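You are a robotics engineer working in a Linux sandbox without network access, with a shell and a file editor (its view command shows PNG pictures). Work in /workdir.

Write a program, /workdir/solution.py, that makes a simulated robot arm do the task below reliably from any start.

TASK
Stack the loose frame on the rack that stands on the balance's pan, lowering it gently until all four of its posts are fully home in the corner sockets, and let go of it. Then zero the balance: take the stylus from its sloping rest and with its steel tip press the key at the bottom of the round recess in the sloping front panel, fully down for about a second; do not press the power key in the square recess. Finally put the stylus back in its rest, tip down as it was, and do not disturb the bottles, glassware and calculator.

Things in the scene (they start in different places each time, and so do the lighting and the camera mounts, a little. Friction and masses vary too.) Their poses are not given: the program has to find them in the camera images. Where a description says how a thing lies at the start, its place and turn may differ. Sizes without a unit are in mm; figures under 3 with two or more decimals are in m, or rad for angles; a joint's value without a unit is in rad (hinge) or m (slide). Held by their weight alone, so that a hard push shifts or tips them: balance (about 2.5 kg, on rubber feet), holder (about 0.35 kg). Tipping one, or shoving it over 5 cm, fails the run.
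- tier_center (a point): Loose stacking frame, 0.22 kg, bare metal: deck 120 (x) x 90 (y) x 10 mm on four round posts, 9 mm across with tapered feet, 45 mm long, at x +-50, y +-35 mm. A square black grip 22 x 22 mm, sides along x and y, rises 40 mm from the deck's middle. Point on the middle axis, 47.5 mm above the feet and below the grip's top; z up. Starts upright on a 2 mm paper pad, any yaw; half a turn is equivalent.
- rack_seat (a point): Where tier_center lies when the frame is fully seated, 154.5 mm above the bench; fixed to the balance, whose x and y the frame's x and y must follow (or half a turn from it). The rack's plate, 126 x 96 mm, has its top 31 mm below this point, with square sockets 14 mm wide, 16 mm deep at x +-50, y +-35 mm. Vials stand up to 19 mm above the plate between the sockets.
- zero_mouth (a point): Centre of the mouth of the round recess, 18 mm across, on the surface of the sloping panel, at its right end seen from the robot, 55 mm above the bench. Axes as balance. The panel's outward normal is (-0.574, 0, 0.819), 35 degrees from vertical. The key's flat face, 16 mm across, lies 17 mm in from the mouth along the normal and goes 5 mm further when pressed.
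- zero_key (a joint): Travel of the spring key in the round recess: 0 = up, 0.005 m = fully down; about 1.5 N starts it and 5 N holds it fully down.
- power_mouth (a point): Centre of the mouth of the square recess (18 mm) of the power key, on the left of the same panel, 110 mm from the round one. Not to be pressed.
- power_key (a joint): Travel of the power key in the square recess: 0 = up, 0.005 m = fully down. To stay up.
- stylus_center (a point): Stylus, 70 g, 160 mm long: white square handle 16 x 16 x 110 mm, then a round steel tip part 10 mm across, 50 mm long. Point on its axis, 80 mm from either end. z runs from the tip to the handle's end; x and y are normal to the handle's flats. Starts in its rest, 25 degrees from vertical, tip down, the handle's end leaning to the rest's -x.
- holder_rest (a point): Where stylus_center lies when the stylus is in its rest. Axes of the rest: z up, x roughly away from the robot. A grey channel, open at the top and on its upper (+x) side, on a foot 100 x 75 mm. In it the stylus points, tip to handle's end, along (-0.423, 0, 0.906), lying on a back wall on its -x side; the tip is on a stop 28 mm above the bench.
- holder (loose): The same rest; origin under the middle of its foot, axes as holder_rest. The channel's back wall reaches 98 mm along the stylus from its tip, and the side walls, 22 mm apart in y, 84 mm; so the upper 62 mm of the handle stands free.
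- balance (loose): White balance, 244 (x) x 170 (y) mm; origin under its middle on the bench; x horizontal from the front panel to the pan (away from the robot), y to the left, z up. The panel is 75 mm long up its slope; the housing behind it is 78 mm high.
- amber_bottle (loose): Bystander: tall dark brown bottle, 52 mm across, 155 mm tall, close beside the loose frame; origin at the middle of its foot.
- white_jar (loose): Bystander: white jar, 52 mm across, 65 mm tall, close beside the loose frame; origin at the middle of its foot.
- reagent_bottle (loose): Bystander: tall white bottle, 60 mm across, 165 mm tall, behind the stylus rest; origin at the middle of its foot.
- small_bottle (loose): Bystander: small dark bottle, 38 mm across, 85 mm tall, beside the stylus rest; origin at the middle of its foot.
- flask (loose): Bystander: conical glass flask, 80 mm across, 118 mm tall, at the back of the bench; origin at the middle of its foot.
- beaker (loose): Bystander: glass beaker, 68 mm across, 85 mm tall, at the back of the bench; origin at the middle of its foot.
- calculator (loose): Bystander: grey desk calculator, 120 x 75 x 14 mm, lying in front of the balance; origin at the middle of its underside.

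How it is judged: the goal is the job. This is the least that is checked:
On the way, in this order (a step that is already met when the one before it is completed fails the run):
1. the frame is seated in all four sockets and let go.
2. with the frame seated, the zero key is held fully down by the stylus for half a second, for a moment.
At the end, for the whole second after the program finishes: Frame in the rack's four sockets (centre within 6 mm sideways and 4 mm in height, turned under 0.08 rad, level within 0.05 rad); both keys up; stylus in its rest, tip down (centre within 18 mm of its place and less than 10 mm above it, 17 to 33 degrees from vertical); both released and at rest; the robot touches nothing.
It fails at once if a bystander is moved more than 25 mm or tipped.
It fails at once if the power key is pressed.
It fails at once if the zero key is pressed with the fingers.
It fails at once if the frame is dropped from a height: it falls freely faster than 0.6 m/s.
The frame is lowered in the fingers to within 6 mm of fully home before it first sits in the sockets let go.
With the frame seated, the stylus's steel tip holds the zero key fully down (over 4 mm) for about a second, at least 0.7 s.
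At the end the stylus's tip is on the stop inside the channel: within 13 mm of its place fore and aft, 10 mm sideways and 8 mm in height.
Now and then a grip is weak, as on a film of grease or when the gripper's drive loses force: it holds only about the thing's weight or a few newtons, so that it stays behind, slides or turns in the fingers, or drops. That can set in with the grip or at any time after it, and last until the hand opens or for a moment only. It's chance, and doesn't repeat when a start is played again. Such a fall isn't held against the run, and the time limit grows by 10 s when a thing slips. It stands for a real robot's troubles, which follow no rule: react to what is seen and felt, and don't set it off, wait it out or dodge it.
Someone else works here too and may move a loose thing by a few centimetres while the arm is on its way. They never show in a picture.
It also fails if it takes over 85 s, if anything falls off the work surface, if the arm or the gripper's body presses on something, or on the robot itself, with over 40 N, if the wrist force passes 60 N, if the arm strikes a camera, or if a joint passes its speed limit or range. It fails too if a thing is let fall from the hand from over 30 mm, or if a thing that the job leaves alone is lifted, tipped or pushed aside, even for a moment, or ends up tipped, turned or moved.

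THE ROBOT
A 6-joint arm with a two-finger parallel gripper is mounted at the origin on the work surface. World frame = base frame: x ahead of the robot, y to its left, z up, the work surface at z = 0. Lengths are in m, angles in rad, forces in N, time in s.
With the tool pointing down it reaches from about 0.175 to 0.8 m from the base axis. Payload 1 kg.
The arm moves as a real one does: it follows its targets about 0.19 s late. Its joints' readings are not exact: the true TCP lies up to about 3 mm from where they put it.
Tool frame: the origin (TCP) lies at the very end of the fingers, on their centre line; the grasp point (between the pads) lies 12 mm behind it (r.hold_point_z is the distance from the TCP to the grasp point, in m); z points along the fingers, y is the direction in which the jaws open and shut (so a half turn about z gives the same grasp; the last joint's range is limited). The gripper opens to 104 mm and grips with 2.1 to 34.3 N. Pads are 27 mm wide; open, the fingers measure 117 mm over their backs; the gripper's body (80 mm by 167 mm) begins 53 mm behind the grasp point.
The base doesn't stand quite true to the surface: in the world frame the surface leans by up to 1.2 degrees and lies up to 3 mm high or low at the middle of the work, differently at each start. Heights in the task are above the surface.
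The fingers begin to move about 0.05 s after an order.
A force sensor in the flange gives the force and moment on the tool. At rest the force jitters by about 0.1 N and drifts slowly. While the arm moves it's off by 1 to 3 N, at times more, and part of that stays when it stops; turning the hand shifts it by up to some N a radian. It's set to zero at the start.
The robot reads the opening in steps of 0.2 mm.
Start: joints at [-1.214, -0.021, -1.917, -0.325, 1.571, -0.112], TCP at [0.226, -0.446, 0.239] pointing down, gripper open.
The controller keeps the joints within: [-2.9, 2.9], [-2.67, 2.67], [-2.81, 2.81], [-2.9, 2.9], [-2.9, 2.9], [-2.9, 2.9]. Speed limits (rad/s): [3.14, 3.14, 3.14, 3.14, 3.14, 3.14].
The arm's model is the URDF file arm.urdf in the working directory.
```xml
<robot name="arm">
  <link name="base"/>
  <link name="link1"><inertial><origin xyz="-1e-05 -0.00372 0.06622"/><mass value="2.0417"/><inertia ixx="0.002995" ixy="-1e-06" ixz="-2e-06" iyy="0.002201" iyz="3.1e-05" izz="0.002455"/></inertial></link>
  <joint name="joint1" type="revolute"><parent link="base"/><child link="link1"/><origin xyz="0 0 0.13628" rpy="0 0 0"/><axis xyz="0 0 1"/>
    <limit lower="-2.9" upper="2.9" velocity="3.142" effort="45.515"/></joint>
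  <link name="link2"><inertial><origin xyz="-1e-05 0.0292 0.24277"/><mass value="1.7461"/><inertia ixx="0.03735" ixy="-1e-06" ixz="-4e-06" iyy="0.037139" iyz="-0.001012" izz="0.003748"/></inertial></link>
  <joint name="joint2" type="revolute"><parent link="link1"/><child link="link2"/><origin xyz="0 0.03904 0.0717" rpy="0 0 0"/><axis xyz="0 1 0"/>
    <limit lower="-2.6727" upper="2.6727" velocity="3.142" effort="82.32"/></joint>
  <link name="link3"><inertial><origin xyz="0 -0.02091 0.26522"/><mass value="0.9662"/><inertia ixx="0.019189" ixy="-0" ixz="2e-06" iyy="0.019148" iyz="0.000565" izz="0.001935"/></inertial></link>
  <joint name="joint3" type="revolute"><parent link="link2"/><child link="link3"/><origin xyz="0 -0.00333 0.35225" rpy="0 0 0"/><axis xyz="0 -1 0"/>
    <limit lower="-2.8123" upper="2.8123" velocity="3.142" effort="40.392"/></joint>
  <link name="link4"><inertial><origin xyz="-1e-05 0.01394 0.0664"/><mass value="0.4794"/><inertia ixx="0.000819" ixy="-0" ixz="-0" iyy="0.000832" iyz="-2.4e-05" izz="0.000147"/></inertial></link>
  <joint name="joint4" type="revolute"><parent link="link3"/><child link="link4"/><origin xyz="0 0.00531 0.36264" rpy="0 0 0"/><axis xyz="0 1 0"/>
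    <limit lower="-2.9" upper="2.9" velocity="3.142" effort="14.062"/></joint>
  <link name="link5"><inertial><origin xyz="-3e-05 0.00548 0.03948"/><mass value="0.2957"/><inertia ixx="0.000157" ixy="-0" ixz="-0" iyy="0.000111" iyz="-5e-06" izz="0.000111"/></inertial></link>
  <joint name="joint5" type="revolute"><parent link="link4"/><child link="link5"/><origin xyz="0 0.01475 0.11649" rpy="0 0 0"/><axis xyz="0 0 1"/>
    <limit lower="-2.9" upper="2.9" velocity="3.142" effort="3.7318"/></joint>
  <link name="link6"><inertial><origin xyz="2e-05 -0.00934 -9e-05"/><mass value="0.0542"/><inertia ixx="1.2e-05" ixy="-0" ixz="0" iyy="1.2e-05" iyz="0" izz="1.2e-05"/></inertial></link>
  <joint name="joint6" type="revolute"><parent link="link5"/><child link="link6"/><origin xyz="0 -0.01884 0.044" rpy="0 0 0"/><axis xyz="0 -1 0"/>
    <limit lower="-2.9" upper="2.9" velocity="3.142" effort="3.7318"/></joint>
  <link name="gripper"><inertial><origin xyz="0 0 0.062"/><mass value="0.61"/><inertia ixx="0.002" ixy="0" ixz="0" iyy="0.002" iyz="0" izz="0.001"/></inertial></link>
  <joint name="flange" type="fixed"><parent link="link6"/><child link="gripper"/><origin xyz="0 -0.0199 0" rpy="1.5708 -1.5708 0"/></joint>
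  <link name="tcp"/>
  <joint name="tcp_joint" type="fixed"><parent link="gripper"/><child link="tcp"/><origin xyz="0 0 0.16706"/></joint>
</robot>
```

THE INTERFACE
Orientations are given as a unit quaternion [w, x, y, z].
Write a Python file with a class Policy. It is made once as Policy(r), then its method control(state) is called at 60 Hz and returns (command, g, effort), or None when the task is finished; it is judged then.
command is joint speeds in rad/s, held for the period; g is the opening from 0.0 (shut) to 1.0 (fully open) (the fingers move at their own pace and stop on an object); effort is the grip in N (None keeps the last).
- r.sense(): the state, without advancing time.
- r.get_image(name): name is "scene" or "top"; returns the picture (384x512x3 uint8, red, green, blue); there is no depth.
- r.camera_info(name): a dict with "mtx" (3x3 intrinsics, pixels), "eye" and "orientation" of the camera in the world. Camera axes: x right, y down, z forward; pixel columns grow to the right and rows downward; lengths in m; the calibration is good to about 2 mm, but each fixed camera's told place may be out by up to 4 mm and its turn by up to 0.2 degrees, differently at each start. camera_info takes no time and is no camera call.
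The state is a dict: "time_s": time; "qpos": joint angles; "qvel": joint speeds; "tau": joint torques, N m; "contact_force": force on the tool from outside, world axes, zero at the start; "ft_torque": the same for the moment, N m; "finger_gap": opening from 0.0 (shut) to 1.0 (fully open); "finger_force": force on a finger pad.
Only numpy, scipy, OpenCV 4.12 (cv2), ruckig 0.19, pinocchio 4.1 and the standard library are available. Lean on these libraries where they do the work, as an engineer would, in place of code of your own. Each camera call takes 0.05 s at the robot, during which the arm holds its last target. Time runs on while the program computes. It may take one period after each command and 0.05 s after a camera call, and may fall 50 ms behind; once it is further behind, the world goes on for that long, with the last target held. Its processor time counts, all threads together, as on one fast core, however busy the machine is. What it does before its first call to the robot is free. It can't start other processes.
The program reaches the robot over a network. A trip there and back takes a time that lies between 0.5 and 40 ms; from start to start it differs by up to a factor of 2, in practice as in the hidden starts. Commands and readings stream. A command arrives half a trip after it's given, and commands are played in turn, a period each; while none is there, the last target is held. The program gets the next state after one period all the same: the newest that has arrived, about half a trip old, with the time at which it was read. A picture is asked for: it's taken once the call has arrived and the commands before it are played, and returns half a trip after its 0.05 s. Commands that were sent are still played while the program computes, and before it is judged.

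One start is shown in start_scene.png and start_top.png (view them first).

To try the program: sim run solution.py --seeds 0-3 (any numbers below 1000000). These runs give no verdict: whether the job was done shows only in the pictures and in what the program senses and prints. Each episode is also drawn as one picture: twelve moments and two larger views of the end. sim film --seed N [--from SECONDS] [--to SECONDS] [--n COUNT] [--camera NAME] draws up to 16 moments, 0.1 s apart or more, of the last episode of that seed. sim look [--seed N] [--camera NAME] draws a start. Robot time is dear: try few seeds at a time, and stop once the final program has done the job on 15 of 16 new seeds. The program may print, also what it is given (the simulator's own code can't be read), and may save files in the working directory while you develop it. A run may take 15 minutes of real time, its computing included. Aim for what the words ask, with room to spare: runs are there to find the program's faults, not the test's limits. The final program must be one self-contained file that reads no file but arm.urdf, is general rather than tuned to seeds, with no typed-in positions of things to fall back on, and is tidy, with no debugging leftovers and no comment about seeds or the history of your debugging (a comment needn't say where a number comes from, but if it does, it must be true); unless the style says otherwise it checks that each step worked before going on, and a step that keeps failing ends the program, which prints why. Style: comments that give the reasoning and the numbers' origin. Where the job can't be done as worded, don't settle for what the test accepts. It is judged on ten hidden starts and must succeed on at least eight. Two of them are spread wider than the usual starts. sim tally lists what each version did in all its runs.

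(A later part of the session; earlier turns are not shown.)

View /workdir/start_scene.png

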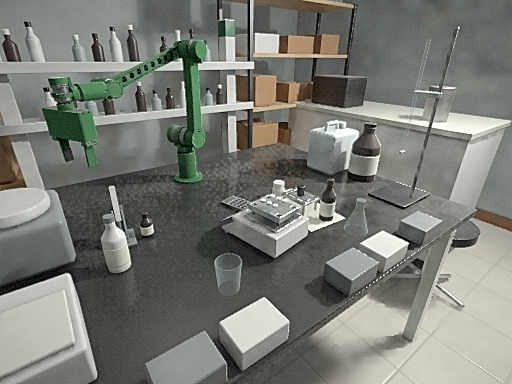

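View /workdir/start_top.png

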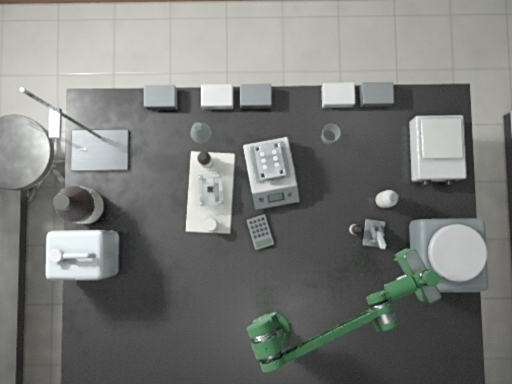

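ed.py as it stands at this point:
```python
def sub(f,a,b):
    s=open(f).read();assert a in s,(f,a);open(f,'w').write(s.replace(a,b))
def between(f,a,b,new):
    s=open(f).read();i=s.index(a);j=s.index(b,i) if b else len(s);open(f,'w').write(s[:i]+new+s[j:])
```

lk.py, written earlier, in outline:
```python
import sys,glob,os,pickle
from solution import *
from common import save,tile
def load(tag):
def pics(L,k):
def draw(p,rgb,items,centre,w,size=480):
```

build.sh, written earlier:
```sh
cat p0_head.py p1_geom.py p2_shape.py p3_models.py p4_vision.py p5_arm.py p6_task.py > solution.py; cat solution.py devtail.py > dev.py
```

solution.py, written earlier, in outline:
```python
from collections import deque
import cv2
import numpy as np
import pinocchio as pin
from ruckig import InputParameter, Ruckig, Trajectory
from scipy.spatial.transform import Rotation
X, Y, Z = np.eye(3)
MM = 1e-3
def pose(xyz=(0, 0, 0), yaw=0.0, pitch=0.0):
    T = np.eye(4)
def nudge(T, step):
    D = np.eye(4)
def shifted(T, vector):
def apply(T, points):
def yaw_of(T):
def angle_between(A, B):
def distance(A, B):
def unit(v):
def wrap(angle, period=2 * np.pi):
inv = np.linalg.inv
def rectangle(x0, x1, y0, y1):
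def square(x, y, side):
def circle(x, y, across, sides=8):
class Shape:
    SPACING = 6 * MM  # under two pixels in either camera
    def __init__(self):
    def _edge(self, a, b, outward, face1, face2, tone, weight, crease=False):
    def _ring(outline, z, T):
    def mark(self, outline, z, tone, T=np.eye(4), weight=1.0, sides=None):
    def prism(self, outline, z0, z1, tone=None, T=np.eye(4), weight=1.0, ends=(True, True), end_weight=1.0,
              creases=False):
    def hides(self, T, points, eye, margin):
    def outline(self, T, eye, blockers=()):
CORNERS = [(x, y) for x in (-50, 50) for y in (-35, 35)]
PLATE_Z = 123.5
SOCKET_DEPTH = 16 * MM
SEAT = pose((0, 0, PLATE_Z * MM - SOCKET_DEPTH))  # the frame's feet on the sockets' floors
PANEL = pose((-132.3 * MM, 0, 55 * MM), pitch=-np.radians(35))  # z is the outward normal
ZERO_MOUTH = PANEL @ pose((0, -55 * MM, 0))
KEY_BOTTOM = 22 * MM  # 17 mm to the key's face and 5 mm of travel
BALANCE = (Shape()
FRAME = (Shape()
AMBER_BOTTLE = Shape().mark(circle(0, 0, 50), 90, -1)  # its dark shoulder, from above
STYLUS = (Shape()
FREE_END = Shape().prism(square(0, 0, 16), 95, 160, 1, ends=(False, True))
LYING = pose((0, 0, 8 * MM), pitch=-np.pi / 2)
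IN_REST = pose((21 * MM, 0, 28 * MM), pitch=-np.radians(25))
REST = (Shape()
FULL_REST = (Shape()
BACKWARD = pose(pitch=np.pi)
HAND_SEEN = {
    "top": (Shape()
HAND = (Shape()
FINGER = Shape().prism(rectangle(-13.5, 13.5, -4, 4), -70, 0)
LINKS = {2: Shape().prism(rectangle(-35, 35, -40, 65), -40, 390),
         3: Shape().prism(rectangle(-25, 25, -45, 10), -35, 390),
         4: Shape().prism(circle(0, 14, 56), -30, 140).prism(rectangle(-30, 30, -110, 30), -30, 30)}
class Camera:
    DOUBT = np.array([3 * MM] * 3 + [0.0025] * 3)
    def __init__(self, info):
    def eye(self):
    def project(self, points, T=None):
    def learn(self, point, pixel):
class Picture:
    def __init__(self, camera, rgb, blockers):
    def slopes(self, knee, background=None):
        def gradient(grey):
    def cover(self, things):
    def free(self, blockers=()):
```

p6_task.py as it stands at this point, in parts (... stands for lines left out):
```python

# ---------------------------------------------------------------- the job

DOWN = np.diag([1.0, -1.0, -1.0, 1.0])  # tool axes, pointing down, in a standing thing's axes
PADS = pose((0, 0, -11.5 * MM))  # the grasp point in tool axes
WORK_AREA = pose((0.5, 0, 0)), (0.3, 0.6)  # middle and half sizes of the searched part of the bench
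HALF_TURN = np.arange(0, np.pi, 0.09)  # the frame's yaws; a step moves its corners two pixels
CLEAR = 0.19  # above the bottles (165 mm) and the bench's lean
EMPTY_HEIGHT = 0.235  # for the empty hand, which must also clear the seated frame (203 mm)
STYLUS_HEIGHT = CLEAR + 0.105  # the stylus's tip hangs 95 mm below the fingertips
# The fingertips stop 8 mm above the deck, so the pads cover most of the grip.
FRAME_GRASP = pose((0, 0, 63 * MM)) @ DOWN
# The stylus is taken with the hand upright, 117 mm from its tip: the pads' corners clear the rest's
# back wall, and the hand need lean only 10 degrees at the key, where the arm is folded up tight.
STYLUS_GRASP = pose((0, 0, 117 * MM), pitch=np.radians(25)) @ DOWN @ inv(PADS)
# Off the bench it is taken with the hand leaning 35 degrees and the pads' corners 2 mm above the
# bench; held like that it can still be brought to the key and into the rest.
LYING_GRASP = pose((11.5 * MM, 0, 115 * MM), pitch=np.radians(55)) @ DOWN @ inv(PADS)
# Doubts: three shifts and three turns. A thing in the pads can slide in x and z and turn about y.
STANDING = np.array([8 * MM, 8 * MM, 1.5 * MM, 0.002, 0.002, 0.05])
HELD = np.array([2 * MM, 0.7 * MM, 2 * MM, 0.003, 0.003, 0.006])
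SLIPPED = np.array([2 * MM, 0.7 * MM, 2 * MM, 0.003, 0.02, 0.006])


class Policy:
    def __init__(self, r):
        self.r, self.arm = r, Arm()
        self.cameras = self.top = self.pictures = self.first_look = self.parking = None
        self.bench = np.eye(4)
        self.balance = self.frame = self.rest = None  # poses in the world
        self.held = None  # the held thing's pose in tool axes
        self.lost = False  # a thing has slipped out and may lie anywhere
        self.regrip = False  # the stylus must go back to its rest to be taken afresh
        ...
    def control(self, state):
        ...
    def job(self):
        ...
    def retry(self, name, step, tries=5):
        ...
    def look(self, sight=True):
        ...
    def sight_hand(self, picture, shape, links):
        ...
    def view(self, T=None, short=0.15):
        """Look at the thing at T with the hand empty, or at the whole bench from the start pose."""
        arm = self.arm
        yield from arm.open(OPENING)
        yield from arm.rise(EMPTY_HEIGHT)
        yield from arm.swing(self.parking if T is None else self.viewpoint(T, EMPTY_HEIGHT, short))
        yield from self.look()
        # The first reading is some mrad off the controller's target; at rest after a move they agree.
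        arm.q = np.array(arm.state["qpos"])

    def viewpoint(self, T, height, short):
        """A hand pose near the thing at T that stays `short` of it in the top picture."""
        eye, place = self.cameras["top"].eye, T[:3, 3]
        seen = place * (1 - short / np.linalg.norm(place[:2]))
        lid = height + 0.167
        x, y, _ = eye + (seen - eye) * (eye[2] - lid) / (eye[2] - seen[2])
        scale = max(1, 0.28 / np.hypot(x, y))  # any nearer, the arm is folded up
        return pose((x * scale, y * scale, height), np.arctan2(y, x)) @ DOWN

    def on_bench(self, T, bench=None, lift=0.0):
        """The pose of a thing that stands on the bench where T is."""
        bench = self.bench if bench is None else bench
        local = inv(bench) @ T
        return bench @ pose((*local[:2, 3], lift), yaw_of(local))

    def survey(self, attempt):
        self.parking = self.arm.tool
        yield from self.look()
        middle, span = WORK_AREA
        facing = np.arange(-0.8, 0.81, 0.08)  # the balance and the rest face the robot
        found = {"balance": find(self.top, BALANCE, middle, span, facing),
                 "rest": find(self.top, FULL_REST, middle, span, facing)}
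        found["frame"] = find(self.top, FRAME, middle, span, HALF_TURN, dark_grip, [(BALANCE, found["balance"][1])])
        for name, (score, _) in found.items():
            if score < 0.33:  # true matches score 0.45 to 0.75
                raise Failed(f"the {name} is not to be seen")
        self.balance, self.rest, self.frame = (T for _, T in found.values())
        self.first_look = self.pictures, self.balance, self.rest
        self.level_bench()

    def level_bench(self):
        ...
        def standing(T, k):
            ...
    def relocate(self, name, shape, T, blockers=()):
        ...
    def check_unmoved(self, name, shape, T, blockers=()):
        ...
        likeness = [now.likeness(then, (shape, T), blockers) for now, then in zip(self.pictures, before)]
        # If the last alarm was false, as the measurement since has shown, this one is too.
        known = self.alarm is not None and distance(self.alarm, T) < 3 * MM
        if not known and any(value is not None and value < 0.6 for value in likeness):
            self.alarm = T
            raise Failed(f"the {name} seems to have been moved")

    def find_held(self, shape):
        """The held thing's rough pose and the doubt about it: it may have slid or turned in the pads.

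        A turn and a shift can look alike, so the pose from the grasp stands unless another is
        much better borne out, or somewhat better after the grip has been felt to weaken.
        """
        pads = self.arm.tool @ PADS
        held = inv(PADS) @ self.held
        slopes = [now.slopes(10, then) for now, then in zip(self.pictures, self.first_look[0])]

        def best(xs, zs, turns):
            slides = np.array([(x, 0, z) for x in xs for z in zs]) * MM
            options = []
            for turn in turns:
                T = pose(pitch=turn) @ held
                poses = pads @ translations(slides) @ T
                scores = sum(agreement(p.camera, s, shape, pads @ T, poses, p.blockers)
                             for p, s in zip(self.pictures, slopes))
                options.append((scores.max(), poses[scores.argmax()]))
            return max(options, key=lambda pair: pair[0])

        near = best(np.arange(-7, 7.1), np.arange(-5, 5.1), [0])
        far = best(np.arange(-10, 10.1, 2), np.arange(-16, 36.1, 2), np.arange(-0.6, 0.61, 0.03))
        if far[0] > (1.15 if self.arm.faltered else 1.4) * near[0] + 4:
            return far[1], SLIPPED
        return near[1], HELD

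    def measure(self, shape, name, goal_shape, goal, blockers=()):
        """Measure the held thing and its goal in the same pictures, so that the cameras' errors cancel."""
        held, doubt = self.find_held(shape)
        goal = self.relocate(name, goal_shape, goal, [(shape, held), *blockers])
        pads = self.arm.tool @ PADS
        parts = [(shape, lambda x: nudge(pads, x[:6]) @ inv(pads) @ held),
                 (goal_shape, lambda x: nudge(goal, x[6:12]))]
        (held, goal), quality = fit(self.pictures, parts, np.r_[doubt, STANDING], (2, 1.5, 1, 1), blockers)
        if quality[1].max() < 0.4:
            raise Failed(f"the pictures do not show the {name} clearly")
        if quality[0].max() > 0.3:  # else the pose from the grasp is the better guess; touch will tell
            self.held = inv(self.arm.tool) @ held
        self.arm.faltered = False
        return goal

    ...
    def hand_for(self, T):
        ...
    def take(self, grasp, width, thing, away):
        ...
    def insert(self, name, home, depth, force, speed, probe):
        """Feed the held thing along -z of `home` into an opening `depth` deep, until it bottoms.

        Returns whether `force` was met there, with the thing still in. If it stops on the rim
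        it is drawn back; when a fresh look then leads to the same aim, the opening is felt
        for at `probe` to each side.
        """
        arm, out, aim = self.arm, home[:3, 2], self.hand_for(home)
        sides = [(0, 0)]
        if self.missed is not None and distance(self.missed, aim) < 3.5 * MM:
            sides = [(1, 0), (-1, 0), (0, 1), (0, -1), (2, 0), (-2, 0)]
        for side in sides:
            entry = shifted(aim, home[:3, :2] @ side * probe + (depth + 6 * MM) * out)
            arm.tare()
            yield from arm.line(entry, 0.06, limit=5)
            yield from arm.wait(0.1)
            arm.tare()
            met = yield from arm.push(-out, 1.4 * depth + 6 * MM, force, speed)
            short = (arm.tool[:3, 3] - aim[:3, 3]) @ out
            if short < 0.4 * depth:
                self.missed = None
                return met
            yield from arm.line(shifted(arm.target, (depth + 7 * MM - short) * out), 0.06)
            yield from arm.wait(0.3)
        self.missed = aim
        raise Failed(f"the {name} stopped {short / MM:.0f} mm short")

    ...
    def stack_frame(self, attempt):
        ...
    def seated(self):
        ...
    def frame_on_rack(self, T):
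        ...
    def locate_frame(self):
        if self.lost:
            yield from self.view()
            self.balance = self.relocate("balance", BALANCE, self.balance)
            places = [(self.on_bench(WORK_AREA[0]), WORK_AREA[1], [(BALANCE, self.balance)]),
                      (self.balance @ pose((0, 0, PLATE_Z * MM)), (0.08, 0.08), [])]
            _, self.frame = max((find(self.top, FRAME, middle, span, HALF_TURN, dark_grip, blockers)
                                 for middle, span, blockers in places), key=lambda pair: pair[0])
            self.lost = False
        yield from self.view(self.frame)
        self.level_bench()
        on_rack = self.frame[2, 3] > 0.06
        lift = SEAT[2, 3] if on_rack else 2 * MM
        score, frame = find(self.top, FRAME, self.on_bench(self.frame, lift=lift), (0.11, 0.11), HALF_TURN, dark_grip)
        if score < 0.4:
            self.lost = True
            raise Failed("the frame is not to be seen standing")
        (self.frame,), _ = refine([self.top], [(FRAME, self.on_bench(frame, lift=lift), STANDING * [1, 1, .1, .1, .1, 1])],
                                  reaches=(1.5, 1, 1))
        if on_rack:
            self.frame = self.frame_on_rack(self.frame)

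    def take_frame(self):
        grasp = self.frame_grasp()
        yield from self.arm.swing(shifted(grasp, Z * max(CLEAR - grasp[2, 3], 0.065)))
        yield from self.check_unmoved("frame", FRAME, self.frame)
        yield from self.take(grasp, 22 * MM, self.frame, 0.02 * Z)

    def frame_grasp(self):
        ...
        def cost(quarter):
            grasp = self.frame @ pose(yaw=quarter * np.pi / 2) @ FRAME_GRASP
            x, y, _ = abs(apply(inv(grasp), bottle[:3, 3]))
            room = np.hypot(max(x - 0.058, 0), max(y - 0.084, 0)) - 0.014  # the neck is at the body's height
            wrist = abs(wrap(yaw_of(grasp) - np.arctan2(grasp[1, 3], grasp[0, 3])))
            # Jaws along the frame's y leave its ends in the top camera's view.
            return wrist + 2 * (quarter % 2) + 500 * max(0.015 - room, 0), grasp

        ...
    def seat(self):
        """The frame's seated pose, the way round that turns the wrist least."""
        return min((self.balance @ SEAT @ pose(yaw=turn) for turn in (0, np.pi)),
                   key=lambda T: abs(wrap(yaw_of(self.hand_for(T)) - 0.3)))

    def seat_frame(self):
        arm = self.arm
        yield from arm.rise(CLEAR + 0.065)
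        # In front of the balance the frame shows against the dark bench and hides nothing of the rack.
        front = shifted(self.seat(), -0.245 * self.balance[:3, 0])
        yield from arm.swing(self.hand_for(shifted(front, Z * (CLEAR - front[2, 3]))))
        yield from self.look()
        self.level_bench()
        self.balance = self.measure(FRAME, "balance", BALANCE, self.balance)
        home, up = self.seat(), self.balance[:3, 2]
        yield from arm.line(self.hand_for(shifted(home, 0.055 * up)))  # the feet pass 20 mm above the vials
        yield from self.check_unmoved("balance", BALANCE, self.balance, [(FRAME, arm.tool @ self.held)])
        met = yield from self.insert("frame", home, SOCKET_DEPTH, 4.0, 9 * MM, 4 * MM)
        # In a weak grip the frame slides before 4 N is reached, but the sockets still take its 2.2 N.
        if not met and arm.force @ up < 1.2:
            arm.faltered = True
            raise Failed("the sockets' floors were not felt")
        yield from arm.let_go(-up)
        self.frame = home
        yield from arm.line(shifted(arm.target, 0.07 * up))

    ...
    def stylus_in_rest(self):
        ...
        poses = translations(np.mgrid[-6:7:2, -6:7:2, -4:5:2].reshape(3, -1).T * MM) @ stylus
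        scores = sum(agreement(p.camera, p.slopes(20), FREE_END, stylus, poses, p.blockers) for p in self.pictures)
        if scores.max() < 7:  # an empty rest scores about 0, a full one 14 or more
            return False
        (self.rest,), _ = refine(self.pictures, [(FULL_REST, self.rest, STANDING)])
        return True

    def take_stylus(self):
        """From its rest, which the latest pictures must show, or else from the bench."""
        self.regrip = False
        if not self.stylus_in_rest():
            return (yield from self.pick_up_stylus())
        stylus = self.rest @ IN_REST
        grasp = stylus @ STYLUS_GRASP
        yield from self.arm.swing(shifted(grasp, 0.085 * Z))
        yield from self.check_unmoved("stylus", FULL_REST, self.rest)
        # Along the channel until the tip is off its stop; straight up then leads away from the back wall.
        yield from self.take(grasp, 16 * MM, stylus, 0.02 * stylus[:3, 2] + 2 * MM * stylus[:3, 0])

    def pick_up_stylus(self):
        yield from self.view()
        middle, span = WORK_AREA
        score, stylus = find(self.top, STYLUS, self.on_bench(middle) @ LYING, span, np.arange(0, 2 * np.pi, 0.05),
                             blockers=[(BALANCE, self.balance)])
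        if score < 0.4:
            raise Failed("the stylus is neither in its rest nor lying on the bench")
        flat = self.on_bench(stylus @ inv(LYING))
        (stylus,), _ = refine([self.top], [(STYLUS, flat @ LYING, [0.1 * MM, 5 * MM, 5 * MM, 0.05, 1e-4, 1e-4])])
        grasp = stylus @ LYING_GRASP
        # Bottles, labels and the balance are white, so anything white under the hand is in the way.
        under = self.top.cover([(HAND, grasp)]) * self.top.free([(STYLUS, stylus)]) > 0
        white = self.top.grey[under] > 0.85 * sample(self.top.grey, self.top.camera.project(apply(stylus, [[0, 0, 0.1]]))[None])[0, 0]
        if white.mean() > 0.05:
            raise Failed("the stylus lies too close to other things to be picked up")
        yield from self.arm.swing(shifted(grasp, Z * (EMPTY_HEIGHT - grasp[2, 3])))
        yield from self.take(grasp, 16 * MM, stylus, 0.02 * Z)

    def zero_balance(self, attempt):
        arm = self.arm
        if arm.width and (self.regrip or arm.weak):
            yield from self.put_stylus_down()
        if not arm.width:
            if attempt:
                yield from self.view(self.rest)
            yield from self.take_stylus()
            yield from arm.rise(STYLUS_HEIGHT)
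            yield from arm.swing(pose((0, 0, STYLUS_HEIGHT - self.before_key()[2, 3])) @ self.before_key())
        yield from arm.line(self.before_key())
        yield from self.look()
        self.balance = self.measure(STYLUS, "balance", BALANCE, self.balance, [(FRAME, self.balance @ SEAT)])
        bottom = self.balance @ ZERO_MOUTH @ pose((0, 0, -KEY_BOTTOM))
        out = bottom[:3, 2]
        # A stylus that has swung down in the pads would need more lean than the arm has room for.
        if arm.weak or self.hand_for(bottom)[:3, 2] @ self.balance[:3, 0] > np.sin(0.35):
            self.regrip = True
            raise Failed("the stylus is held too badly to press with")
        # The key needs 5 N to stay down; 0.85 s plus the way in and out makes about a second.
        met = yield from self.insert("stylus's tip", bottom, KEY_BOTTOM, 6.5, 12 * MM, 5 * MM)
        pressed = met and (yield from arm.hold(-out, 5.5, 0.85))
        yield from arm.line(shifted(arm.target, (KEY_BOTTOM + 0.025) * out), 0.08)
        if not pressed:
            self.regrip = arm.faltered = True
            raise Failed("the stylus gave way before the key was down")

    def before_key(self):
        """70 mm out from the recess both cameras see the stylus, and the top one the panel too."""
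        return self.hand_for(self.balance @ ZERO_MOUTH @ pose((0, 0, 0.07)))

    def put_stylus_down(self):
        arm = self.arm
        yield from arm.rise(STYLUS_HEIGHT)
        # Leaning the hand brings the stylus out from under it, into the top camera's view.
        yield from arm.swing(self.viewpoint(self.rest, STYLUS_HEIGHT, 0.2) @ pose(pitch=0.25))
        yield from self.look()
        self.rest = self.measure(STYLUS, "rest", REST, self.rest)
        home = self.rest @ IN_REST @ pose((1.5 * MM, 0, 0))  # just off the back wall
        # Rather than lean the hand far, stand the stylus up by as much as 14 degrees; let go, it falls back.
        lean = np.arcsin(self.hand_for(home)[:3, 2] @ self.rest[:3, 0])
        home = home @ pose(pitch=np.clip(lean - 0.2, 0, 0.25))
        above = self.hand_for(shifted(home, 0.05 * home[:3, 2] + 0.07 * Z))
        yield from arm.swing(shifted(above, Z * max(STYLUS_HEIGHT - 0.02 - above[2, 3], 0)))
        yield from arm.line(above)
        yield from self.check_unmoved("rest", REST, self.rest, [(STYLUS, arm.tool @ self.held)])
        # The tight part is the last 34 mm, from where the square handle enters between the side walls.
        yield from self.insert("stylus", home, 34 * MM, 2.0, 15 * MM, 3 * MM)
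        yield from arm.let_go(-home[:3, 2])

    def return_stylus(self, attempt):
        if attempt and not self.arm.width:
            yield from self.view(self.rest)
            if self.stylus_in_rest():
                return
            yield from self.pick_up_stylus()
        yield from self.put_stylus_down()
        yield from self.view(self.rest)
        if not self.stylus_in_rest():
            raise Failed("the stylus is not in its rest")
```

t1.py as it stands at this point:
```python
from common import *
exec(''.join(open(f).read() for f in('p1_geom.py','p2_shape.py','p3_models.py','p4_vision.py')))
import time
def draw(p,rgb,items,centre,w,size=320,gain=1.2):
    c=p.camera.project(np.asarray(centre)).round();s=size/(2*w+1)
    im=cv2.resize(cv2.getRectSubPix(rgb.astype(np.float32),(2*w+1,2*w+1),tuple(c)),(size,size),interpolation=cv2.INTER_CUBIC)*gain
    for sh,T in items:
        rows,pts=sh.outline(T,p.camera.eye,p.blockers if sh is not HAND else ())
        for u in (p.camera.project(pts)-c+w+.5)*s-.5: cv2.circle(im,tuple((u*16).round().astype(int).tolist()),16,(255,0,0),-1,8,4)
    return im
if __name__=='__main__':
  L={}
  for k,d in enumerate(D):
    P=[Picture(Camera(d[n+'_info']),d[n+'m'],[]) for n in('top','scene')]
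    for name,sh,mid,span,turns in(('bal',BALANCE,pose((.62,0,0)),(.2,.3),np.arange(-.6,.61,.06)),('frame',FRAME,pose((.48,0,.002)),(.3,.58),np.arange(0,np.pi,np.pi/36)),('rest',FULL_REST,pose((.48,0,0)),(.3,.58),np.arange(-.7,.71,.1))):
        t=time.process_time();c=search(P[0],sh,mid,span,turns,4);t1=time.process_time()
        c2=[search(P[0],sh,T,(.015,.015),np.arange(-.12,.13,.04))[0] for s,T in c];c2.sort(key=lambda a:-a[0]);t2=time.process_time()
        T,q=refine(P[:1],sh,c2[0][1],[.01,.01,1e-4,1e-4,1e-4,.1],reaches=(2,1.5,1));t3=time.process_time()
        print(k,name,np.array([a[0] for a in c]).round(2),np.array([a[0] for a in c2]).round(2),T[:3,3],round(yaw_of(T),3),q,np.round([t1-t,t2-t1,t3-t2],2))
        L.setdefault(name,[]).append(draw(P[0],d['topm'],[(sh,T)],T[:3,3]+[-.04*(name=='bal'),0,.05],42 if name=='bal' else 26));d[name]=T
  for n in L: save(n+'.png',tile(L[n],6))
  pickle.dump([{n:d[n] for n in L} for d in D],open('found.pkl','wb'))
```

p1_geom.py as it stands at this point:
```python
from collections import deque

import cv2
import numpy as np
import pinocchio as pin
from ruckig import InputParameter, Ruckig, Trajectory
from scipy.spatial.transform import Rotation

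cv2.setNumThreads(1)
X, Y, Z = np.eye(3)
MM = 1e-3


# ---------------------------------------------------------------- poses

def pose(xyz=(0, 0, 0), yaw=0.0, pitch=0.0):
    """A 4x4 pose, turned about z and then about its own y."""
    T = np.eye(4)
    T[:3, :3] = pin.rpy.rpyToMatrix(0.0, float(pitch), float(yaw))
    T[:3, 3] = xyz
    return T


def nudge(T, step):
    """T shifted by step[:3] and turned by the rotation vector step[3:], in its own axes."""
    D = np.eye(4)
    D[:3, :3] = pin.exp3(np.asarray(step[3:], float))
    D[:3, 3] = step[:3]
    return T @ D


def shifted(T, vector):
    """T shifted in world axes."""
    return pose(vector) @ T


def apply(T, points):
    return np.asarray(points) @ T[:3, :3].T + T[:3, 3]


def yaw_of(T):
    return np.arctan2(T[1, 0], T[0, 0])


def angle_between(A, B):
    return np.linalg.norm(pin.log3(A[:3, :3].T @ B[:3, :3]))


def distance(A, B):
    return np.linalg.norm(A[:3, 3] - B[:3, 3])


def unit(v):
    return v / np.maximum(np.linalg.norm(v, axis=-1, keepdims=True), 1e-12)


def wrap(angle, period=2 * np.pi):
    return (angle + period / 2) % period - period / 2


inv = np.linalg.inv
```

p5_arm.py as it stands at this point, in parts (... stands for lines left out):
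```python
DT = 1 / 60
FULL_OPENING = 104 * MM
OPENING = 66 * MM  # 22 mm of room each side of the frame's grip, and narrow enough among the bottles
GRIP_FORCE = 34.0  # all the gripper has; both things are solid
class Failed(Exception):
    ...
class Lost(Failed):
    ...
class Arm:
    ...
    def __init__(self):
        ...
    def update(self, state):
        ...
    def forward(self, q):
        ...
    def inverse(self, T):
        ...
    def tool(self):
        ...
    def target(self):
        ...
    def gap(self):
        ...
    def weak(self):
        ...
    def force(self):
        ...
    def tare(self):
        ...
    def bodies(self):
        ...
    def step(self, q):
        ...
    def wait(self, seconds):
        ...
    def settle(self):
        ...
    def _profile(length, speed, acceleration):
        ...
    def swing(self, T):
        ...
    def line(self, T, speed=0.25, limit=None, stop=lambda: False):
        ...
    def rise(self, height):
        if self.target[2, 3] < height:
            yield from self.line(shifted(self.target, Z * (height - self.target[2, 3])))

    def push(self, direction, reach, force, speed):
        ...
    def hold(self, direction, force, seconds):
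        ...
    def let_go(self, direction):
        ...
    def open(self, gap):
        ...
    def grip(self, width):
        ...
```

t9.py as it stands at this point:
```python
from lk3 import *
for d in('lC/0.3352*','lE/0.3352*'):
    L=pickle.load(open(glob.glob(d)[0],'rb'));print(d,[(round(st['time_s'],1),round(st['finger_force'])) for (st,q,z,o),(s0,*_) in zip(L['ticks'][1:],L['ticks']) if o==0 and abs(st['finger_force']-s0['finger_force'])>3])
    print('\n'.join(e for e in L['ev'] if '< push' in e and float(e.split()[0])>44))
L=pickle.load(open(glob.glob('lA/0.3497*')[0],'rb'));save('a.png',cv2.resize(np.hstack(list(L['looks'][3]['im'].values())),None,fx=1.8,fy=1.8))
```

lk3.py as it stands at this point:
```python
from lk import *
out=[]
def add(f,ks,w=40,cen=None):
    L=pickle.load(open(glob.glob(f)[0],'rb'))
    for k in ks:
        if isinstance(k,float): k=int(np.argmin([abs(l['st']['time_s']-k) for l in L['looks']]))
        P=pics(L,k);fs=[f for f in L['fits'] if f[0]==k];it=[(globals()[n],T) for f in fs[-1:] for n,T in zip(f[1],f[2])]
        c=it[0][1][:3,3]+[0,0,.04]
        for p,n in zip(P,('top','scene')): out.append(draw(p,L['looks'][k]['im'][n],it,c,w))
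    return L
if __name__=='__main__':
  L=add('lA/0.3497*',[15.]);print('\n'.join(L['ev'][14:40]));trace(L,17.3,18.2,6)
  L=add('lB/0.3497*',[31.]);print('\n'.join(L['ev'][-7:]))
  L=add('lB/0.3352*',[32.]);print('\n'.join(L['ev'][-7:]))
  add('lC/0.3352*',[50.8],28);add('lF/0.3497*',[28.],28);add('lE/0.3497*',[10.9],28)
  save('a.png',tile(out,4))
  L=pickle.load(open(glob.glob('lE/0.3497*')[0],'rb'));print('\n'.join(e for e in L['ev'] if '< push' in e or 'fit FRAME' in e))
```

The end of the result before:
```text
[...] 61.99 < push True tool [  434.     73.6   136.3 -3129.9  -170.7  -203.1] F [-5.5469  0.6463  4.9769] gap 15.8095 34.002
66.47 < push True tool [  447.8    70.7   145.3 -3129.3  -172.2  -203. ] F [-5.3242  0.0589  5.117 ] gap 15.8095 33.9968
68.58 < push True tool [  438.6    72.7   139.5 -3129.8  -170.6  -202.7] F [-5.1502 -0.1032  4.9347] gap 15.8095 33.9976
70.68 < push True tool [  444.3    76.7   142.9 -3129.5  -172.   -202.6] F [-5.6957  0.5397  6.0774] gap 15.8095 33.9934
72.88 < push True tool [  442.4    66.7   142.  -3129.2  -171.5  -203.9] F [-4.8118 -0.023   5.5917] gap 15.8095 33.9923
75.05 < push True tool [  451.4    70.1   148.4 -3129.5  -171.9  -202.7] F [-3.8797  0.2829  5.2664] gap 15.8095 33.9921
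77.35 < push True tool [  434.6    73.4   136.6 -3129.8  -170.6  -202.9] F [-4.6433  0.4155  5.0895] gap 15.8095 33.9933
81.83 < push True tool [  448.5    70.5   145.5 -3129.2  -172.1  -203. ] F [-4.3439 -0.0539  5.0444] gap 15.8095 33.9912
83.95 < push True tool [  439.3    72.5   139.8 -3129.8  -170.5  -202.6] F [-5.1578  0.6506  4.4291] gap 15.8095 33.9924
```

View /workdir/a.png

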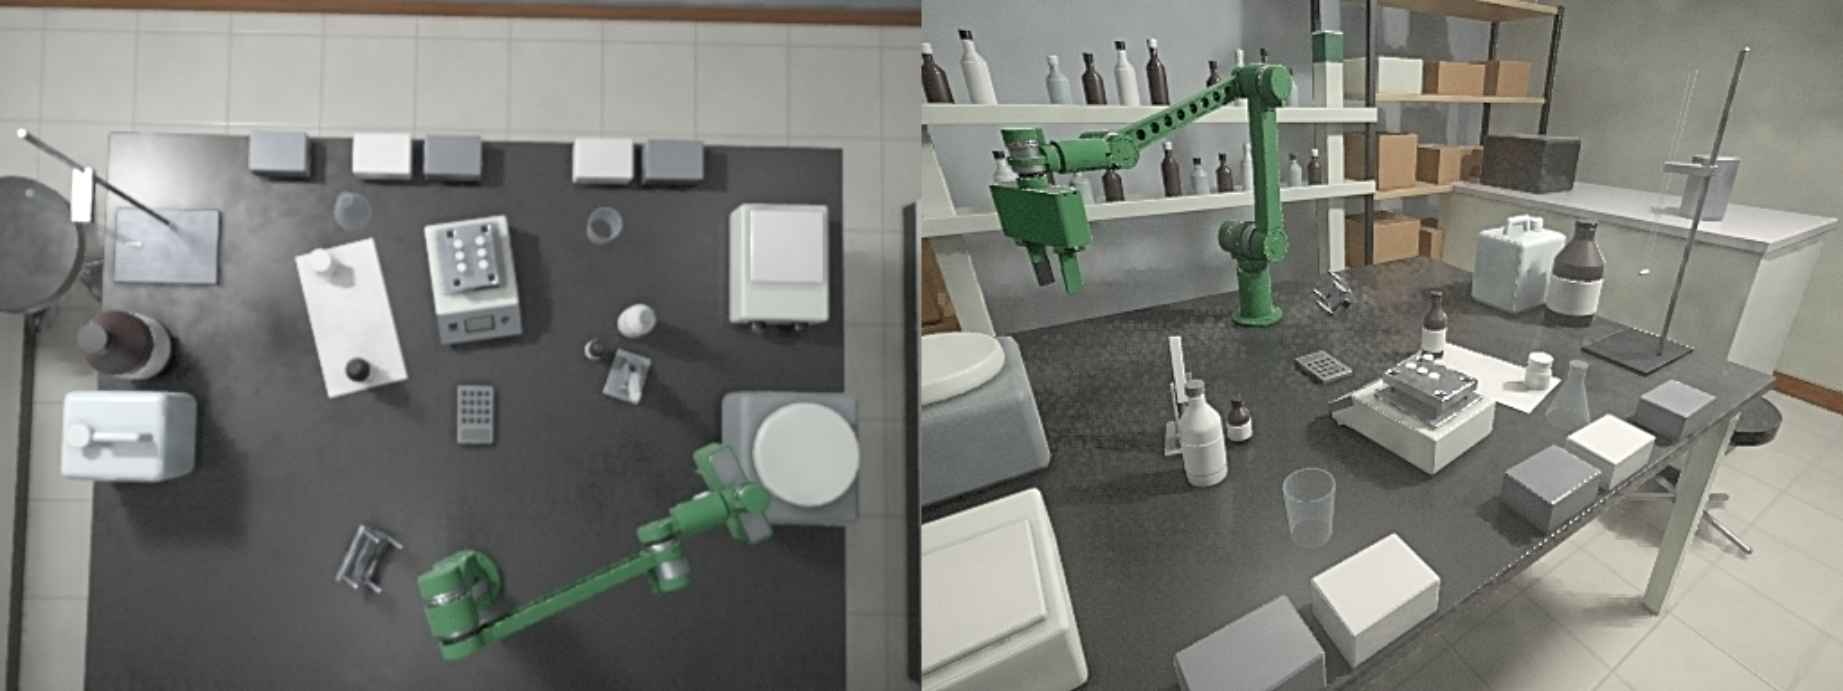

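```bash
cd /workdir; python3 - <<'E'
from ed import *
f='p6_task.py'
between(f,'    def find_held','    def measure','''    def find_held(self, shape):
        """The held thing's rough pose and the doubt about it: it may have slid or turned in the pads.

        In the pictures a small turn looks much like a shift. So a turn is believed only if the grip
        has been felt to weaken, or if it fits far better than the angle from the grasp.
        """
        pads, held = self.arm.tool @ PADS, inv(PADS) @ self.held
        slopes = [now.slopes(10, then) for now, then in zip(self.pictures, self.first_look[0])]

        def best(xs, zs, turns, stiffness):
            slides = np.array([(x, 0, z) for x in xs for z in zs])
            # Weight and presses slide a thing along the fingers, hardly across them.
            doubt = stiffness * (slides[:, 0] / (3 + 0.25 * abs(slides[:, 2]))) ** 2
            options = []
            for turn in turns:
                T = pose(pitch=turn) @ held
                poses = pads @ translations(slides * MM) @ T
                scores = sum(agreement(p.camera, s, shape, pads @ T, poses, p.blockers)
                             for p, s in zip(self.pictures, slopes)) - doubt
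                options.append((scores.max(), poses[scores.argmax()]))
            return max(options, key=lambda pair: pair[0])

        near = best(np.arange(-7, 7.1), np.arange(-5, 5.1), [0], 0)
        far = best(np.arange(-10, 10.1, 2), np.arange(-16, 40.1, 2), np.arange(-0.6, 0.61, 0.03), 4)
        if far[0] > (0.85 * near[0] if self.arm.faltered else 1.4 * near[0] + 4):
            return far[1], SLIPPED
        return near[1], HELD

''')
sub(f,"SLIPPED = np.array([2 * MM, 0.7 * MM, 2 * MM, 0.003, 0.02, 0.006])","SLIPPED = np.array([1 * MM, 0.7 * MM, 2 * MM, 0.003, 0.015, 0.006])")
sub(f,"(0.3, 0.6)  # middle","(0.33, 0.62)  # middle")
sub(f,"sides = [(1, 0), (-1, 0), (0, 1), (0, -1), (2, 0), (-2, 0)]","sides = [(1, 0), (-1, 0), (0, 1), (0, -1), (1, 1), (1, -1), (-1, 1), (-1, -1)]")
sub(f,"if short < 0.4 * depth:","if short < min(0.4 * depth, 10 * MM):  # the heights are known to some 4 mm")
sub(f,"4.0, 9 * MM, 4 * MM)","4.0, 9 * MM, 5 * MM)")
sub(f,"6.5, 12 * MM, 5 * MM)","6.5, 12 * MM, 5.5 * MM)")
sub(f,"2.0, 15 * MM, 3 * MM)","2.0, 18 * MM, 4 * MM)")
between(f,'''        if score < 0.4:
            self.lost = True''','        if on_rack:','''        level = STANDING * [1, 1, 0.1, 0.1, 0.1, 1]  # the top picture alone says nothing of height
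        (frame,), quality = refine([self.top], [(FRAME, self.on_bench(frame, lift=lift), level)], reaches=(1.5, 1, 1))
        if score < 0.4 or quality.max() < 0.42:  # the frame's edges are 0.5 to 0.7 found, a look-alike's 0.3
            self.lost = True
            raise Failed("the frame is not to be seen standing")
        self.frame = frame
''')
between(f,"        # In front of the balance the frame shows","        yield from self.look()\n        self.level_bench()\n        self.balance = self.measure(FRAME",'''        # In front of the balance the frame shows against the dark bench and hides nothing of the rack.
        # The panel's edge is 163 mm from the rack's middle, and half the deck covers 70 mm of bench.
        front = self.seat()
        front[:3, 3] = self.in_line(apply(self.balance, (-0.26, 0, 0.035)), CLEAR + 0.05) - 0.05 * Z
        yield from arm.swing(self.hand_for(front))
''')
between(f,"    def viewpoint","    def on_bench",'''    def in_line(self, point, height):
        """The point at `height` that covers `point` in the top picture."""
        eye = self.cameras["top"].eye
        return eye + (point - eye) * (eye[2] - height) / (eye[2] - point[2])

    def viewpoint(self, T, height, short):
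        """A hand pose near the thing at T whose lid stays `short` of it in the top picture."""
        x, y, _ = self.in_line(T[:3, 3] * (1 - short / np.linalg.norm(T[:2, 3])), height + 0.167)
        scale = max(1, 0.28 / np.hypot(x, y))  # any nearer, the arm is folded up
        return pose((x * scale, y * scale, height), np.arctan2(y, x)) @ DOWN

''')
between(f,"    def take_stylus","    def before_key",'''    def take_stylus(self):
        """From its rest, which the latest pictures must show, or else from the bench."""
        if not self.stylus_in_rest():
            return (yield from self.pick_up_stylus())
        yield from self.arm.swing(shifted(self.rest @ IN_REST @ STYLUS_GRASP, 0.085 * Z))
        yield from self.check_unmoved("stylus", FULL_REST, self.rest)
        yield from self.draw_stylus()

    def draw_stylus(self):
        """Along the channel until the tip is off its stop; straight up then leads away from the back wall."""
        stylus = self.rest @ IN_REST
        yield from self.take(stylus @ STYLUS_GRASP, 16 * MM, stylus, stylus[:3, :3] @ (2 * MM, 0, 20 * MM))

    def pick_up_stylus(self):
        """A fallen stylus seldom lies where the hand has room to lean, so it is first laid elsewhere."""
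        arm = self.arm
        yield from self.view()
        middle, span = WORK_AREA
        score, stylus = find(self.top, STYLUS, self.on_bench(middle) @ LYING, span, np.arange(0, 2 * np.pi, 0.05),
                             blockers=[(BALANCE, self.balance)])
        if score < 0.5:
            raise Failed("the stylus is neither in its rest nor lying on the bench")
        stylus = self.on_bench(stylus @ inv(LYING)) @ LYING
        (stylus,), _ = refine([self.top], [(STYLUS, stylus, [0.1 * MM, 5 * MM, 5 * MM, 0.05, 1e-4, 1e-4])])
        grasp = min((stylus @ LEVEL_GRASP @ pose(yaw=turn) for turn in (0, np.pi)), key=wrist_turn)
        # Bottles, labels and the balance are white, so anything as white as the handle is in the way.
        free = self.top.free([(STYLUS, stylus)])
        handle = sample(self.top.grey, self.top.camera.project(apply(stylus, [(8 * MM, 0, 0.1)]))[None])[0, 0]
        if np.mean(self.top.grey[self.top.cover([(HAND, grasp)]) * free > 0] > 0.85 * handle) > 0.05:
            raise Failed("the stylus lies too close to other things to be picked up")
        laid = self.clear_place(free)
        arm.opening = 36 * MM / FULL_OPENING
        yield from arm.swing(at_height(grasp, EMPTY_HEIGHT))
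        yield from self.take(grasp, 16 * MM, stylus, 0.02 * Z)
        laid = min((laid @ pose(yaw=turn) @ pose((0.1, 0, 0)) @ LYING for turn in (0, np.pi)),
                   key=lambda T: wrist_turn(self.hand_for(T)))
        yield from arm.rise(CLEAR + 0.01)
        yield from arm.swing(at_height(self.hand_for(laid), CLEAR + 0.01))
        yield from arm.line(shifted(self.hand_for(laid), 8 * MM * Z))
        yield from arm.settle()
        arm.tare()
        yield from arm.push(-Z, 14 * MM, 2.0, 12 * MM)
        yield from arm.let_go(-Z)
        yield from arm.rise(0.06)
        yield from self.take(laid @ LYING_GRASP, 16 * MM, laid, 0.02 * Z)

    def clear_place(self, free):
        """The barest spot of bench at an easy reach, with x across the line to the robot."""
        edges = np.linalg.norm(self.top.slopes(10), axis=2) * free > 0.5
        room = cv2.distanceTransform(np.uint8(~edges & (self.top.grey * free < 170)), cv2.DIST_L2, 3)
        places = [self.on_bench(pose(yaw=angle) @ pose((reach, 0, 0), np.pi / 2))
                  for reach in np.arange(0.35, 0.5, 0.02) for angle in np.arange(-0.8, 0.81, 0.05)]
        rooms = sample(room, self.top.camera.project(np.array(places)[:, :3, 3])[None])[0]
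        if rooms.max() < 26:  # pixels: 100 mm
            raise Failed("there is no room on the bench to lay the stylus down")
        return places[rooms.argmax()]

    def zero_balance(self, attempt):
        arm = self.arm
        if not arm.width:
            if attempt:
                yield from self.view(self.rest)
            yield from self.take_stylus()
            yield from self.carry_to_key()
        elif self.regrip or arm.weak:
            yield from self.put_stylus_down()
            yield from arm.rise(arm.target[2, 3] + 0.03)
            yield from self.draw_stylus()
            yield from self.carry_to_key()
        self.regrip = False
        yield from arm.line(self.before_key())
        yield from self.look()
        self.balance = self.measure(STYLUS, "balance", BALANCE, self.balance, [(FRAME, self.balance @ SEAT)])
        bottom = self.balance @ ZERO_MOUTH @ pose((0, 0, -KEY_BOTTOM))
        out = bottom[:3, 2]
        # A stylus that has swung down in the pads would need more lean than the arm has room for.
        if arm.weak or self.hand_for(bottom)[:3, 2] @ self.balance[:3, 0] > np.sin(0.4):
            self.regrip = True
            raise Failed("the stylus is held too badly to press with")
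        # The key needs 5 N to stay down; 0.85 s plus the way in and out makes about a second.
        met = yield from self.insert("stylus's tip", bottom, KEY_BOTTOM, 6.5, 12 * MM, 5.5 * MM)
        pressed = met and (yield from arm.hold(-out, 5.5, 0.85))
        yield from arm.line(shifted(arm.target, (KEY_BOTTOM + 0.025) * out), 0.08)
        if not pressed:
            self.regrip, arm.faltered = attempt > 0, True
            raise Failed("the stylus gave way before the key was down")

    def carry_to_key(self):
        yield from self.arm.rise(STYLUS_HEIGHT)
        yield from self.arm.swing(at_height(self.before_key(), STYLUS_HEIGHT))

''')
sub(f,"pose((1.5 * MM, 0, 0))  # just","pose((2.5 * MM, 0, 0))  # just")
sub(f,"yield from arm.swing(shifted(above, Z * max(STYLUS_HEIGHT - 0.02 - above[2, 3], 0)))","yield from arm.swing(at_height(above, max(STYLUS_HEIGHT - 0.02, above[2, 3])))")
sub(f,"yield from self.arm.swing(shifted(grasp, Z * max(CLEAR - grasp[2, 3], 0.065)))","yield from self.arm.swing(at_height(grasp, max(CLEAR, grasp[2, 3] + 0.065)))")
sub(f,"""            wrist = abs(wrap(yaw_of(grasp) - np.arctan2(grasp[1, 3], grasp[0, 3])))
""","")
sub(f,"return wrist + 2","return wrist_turn(grasp) + 2")
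sub(f,"key=lambda T: abs(wrap(yaw_of(self.hand_for(T)) - 0.3)))","key=lambda T: wrist_turn(self.hand_for(T)))")
sub(f,"# Doubts: three","LEVEL_GRASP = pose((-3 * MM, 0, 75 * MM), pitch=np.pi / 2) @ DOWN  # upright, where it balances\n# Doubts: three")
sub(f,"\n\nclass Policy:",'''

def wrist_turn(tool):
    """About how far the last joint is from its middle at an upright tool pose."""
    return abs(wrap(yaw_of(tool) - np.arctan2(tool[1, 3], tool[0, 3])))


class Policy:''')
sub('p1_geom.py',"def apply(",'''def at_height(T, z):
    return shifted(T, (z - T[2, 3]) * Z)


def apply(''')
between('p1_geom.py',"def angle_between","def distance","")
sub('p5_arm.py',"shifted(self.target, Z * (height - self.target[2, 3]))","at_height(self.target, height)")
E
sh build.sh; cat > t10.py <<'E'
from lk import *
import solution as S
p=Policy(None)
for f in ['old/0.3808*','lC/0.3352*','lE/0.3352*','lF/0.3497*','lF/0.3352*','logs/0.3539*','logs/0.3463*','logs/0.3290*','logs/0.3316*','logs/0.3920*','logs/0.3665*','logs/0.4005*','logs/0.3221*']:
    L=pickle.load(open(glob.glob(f)[0],'rb'));p.first_look=pics(L,0),None,None;print('==',f)
    for ft in L['fits']:
        k=ft[0];l=L['looks'][k];p.pictures=pics(L,k);p.top=p.pictures[0];p.arm.update(l['st']);p.bench=l['bench']
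        if len(ft[1])==2 and ft[1][0] in('STYLUS','FRAME'):
            sh=getattr(S,ft[1][0]);o=[]
            for fal in(False,True):
                p.held=h=inv(STYLUS_GRASP) if sh is STYLUS else l['held'];p.arm.faltered=fal
                p.measure(sh,'x',getattr(S,ft[1][1]),ft[2][1],[(FRAME,l['frame'])] if ft[1]==['STYLUS','BALANCE'] else []);e=inv(h)@p.held;o+=[e[[0,2],3]*1e3,round(e[0,2],3)]
            print('%.0f'%l['st']['time_s'],ft[1],*o)
E
python3 t10.py
```

```text
== old/0.3808*
12 ['FRAME', 'BALANCE'] [-1.35 -0.68] 0.0 [1.23 0.28] -0.049
18 ['FRAME', 'BALANCE'] [ 0.84 -0.15] 0.0 [-0.19 -0.11] 0.004
41 ['STYLUS', 'BALANCE'] [ 0.22 -0.75] -0.0 [ 0.47 -0.15] -0.003
49 ['STYLUS', 'BALANCE'] [-1.89  7.58] -0.0 [-0.41  9.22] 0.001
57 ['STYLUS', 'REST'] [-4.11  8.37] -0.0 [-49.21  23.31] 0.461
== lC/0.3352*
11 ['FRAME', 'BALANCE'] [-0.24  0.84] -0.0 [1.53 0.3 ] -0.024
29 ['STYLUS', 'BALANCE'] [-2.02 -4.8 ] 0.0 [-2.72 -5.19] 0.001
32 ['STYLUS', 'REST'] [-2.9  -0.68] -0.0 [-1.05 -1.17] 0.003
51 ['STYLUS', 'BALANCE'] [-8.91 -1.79] 0.0 [-14.53  -2.34] 0.093
55 ['STYLUS', 'BALANCE'] [-8.86 -1.64] 0.0 [-16.15  -2.26] 0.123
64 ['STYLUS', 'REST'] [-7.98  1.29] 0.0 [-19.67   2.75] 0.175
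== lE/0.3352*
11 ['FRAME', 'BALANCE'] [-0.24  0.78] -0.0 [2.65 0.81] -0.062
19 ['FRAME', 'BALANCE'] [ 0.24 -0.25] 0.0 [ 1.68 -0.5 ] -0.026
44 ['STYLUS', 'BALANCE'] [-7.42 -2.21] 0.0 [-12.47  -2.84] 0.092
48 ['STYLUS', 'BALANCE'] [-7.08 -2.57] 0.0 [-11.36  -3.58] 0.062
64 ['STYLUS', 'BALANCE'] [-8.13 -1.81] -0.0 [-11.69  -3.72] 0.063
79 ['STYLUS', 'BALANCE'] [-8.55 -1.73] 0.0 [-13.05  -3.11] 0.06
== lF/0.3497*
11 ['FRAME', 'BALANCE'] [-4.07 -1.16] 0.0 [-9.09 -1.65] 0.123
28 ['STYLUS', 'BALANCE'] [-1.    0.07] -0.0 [-11.57 -25.98] -0.095
32 ['STYLUS', 'BALANCE'] [-29.17 -28.91] 0.061 [-29.17 -28.91] 0.061
41 ['STYLUS', 'REST'] [-35.32 -25.74] 0.176 [-35.32 -25.74] 0.176
== lF/0.3352*
11 ['FRAME', 'BALANCE'] [-0.41  0.88] -0.0 [0.34 0.28] -0.028
29 ['STYLUS', 'BALANCE'] [-13.74 -28.74] 0.002 [-13.74 -28.74] 0.002
38 ['STYLUS', 'REST'] [-0.97 -5.35] -0.0 [ -8.51 -22.33] -0.092
== logs/0.3539*
12 ['FRAME', 'BALANCE'] [2.59 0.19] 0.0 [5.04 0.12] -0.065
17 ['FRAME', 'BALANCE'] [0.8  0.32] -0.0 [ 1.97 -0.34] -0.027
35 ['STYLUS', 'BALANCE'] [-6.99 -2.58] -0.0 [-10.59  -2.88] 0.06
44 ['STYLUS', 'REST'] [-6.87 -2.63] 0.0 [-8.08 -2.81] 0.035
== logs/0.3463*
11 ['FRAME', 'BALANCE'] [0.95 0.07] -0.0 [0.48 0.12] -0.003
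28 ['STYLUS', 'BALANCE'] [-3.59 -2.67] 0.0 [-3.57 -2.7 ] 0.001
37 ['STYLUS', 'REST'] [-2.33  0.2 ] -0.0 [-1.88  3.57] 0.03
== logs/0.3290*
12 ['FRAME', 'BALANCE'] [1.17 3.05] 0.0 [1.51 3.1 ] 0.001
29 ['STYLUS', 'BALANCE'] [-0.93  0.01] -0.0 [-2.79  0.31] 0.027
37 ['STYLUS', 'REST'] [1.53 2.16] 0.0 [-0.37  2.35] 0.031
== logs/0.3316*
11 ['FRAME', 'BALANCE'] [ 0.49 -1.12] 0.0 [-1.23 -1.78] 0.022
29 ['STYLUS', 'BALANCE'] [-4.24 -0.11] -0.0 [-5.93 -0.59] 0.029
37 ['STYLUS', 'REST'] [-6.61 -0.35] -0.0 [-4.93 -0.22] 0.001
== logs/0.3920*
10 ['FRAME', 'BALANCE'] [-0.4  -0.57] -0.0 [-1.79 -1.18] 0.024
15 ['FRAME', 'BALANCE'] [0.11 1.25] 0.0 [-1.36  0.23] 0.023
34 ['STYLUS', 'BALANCE'] [0.99 1.25] 0.0 [0.48 1.37] 0.001
43 ['STYLUS', 'REST'] [2.05 0.56] 0.0 [3.15 0.71] -0.026
== logs/0.3665*
12 ['FRAME', 'BALANCE'] [0.29 2.61] 0.0 [-0.11  2.92] 0.001
30 ['STYLUS', 'BALANCE'] [2.1  0.58] 0.0 [7.96 1.07] -0.087
38 ['STYLUS', 'REST'] [2.28 3.76] 0.0 [2.37 4.42] -0.0
== logs/0.4005*
12 ['FRAME', 'BALANCE'] [0.46 1.53] -0.0 [0.25 1.89] -0.0
30 ['STYLUS', 'BALANCE'] [0.91 0.74] 0.0 [-2.15  2.56] 0.029
38 ['STYLUS', 'REST'] [-0.66  2.65] -0.0 [0.69 4.83] 0.032
== logs/0.3221*
11 ['FRAME', 'BALANCE'] [-2.08 -2.61] 0.0 [-3.74 -3.28] 0.025
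15 ['FRAME', 'BALANCE'] [-0.59  2.22] 0.0 [-1.8   1.81] 0.025
33 ['STYLUS', 'BALANCE'] [ 0.68 -1.3 ] -0.0 [ 5.7  -1.05] -0.091
41 ['STYLUS', 'REST'] [-1.83 -1.29] 0.0 [-1.42 -1.52] 0.003
```

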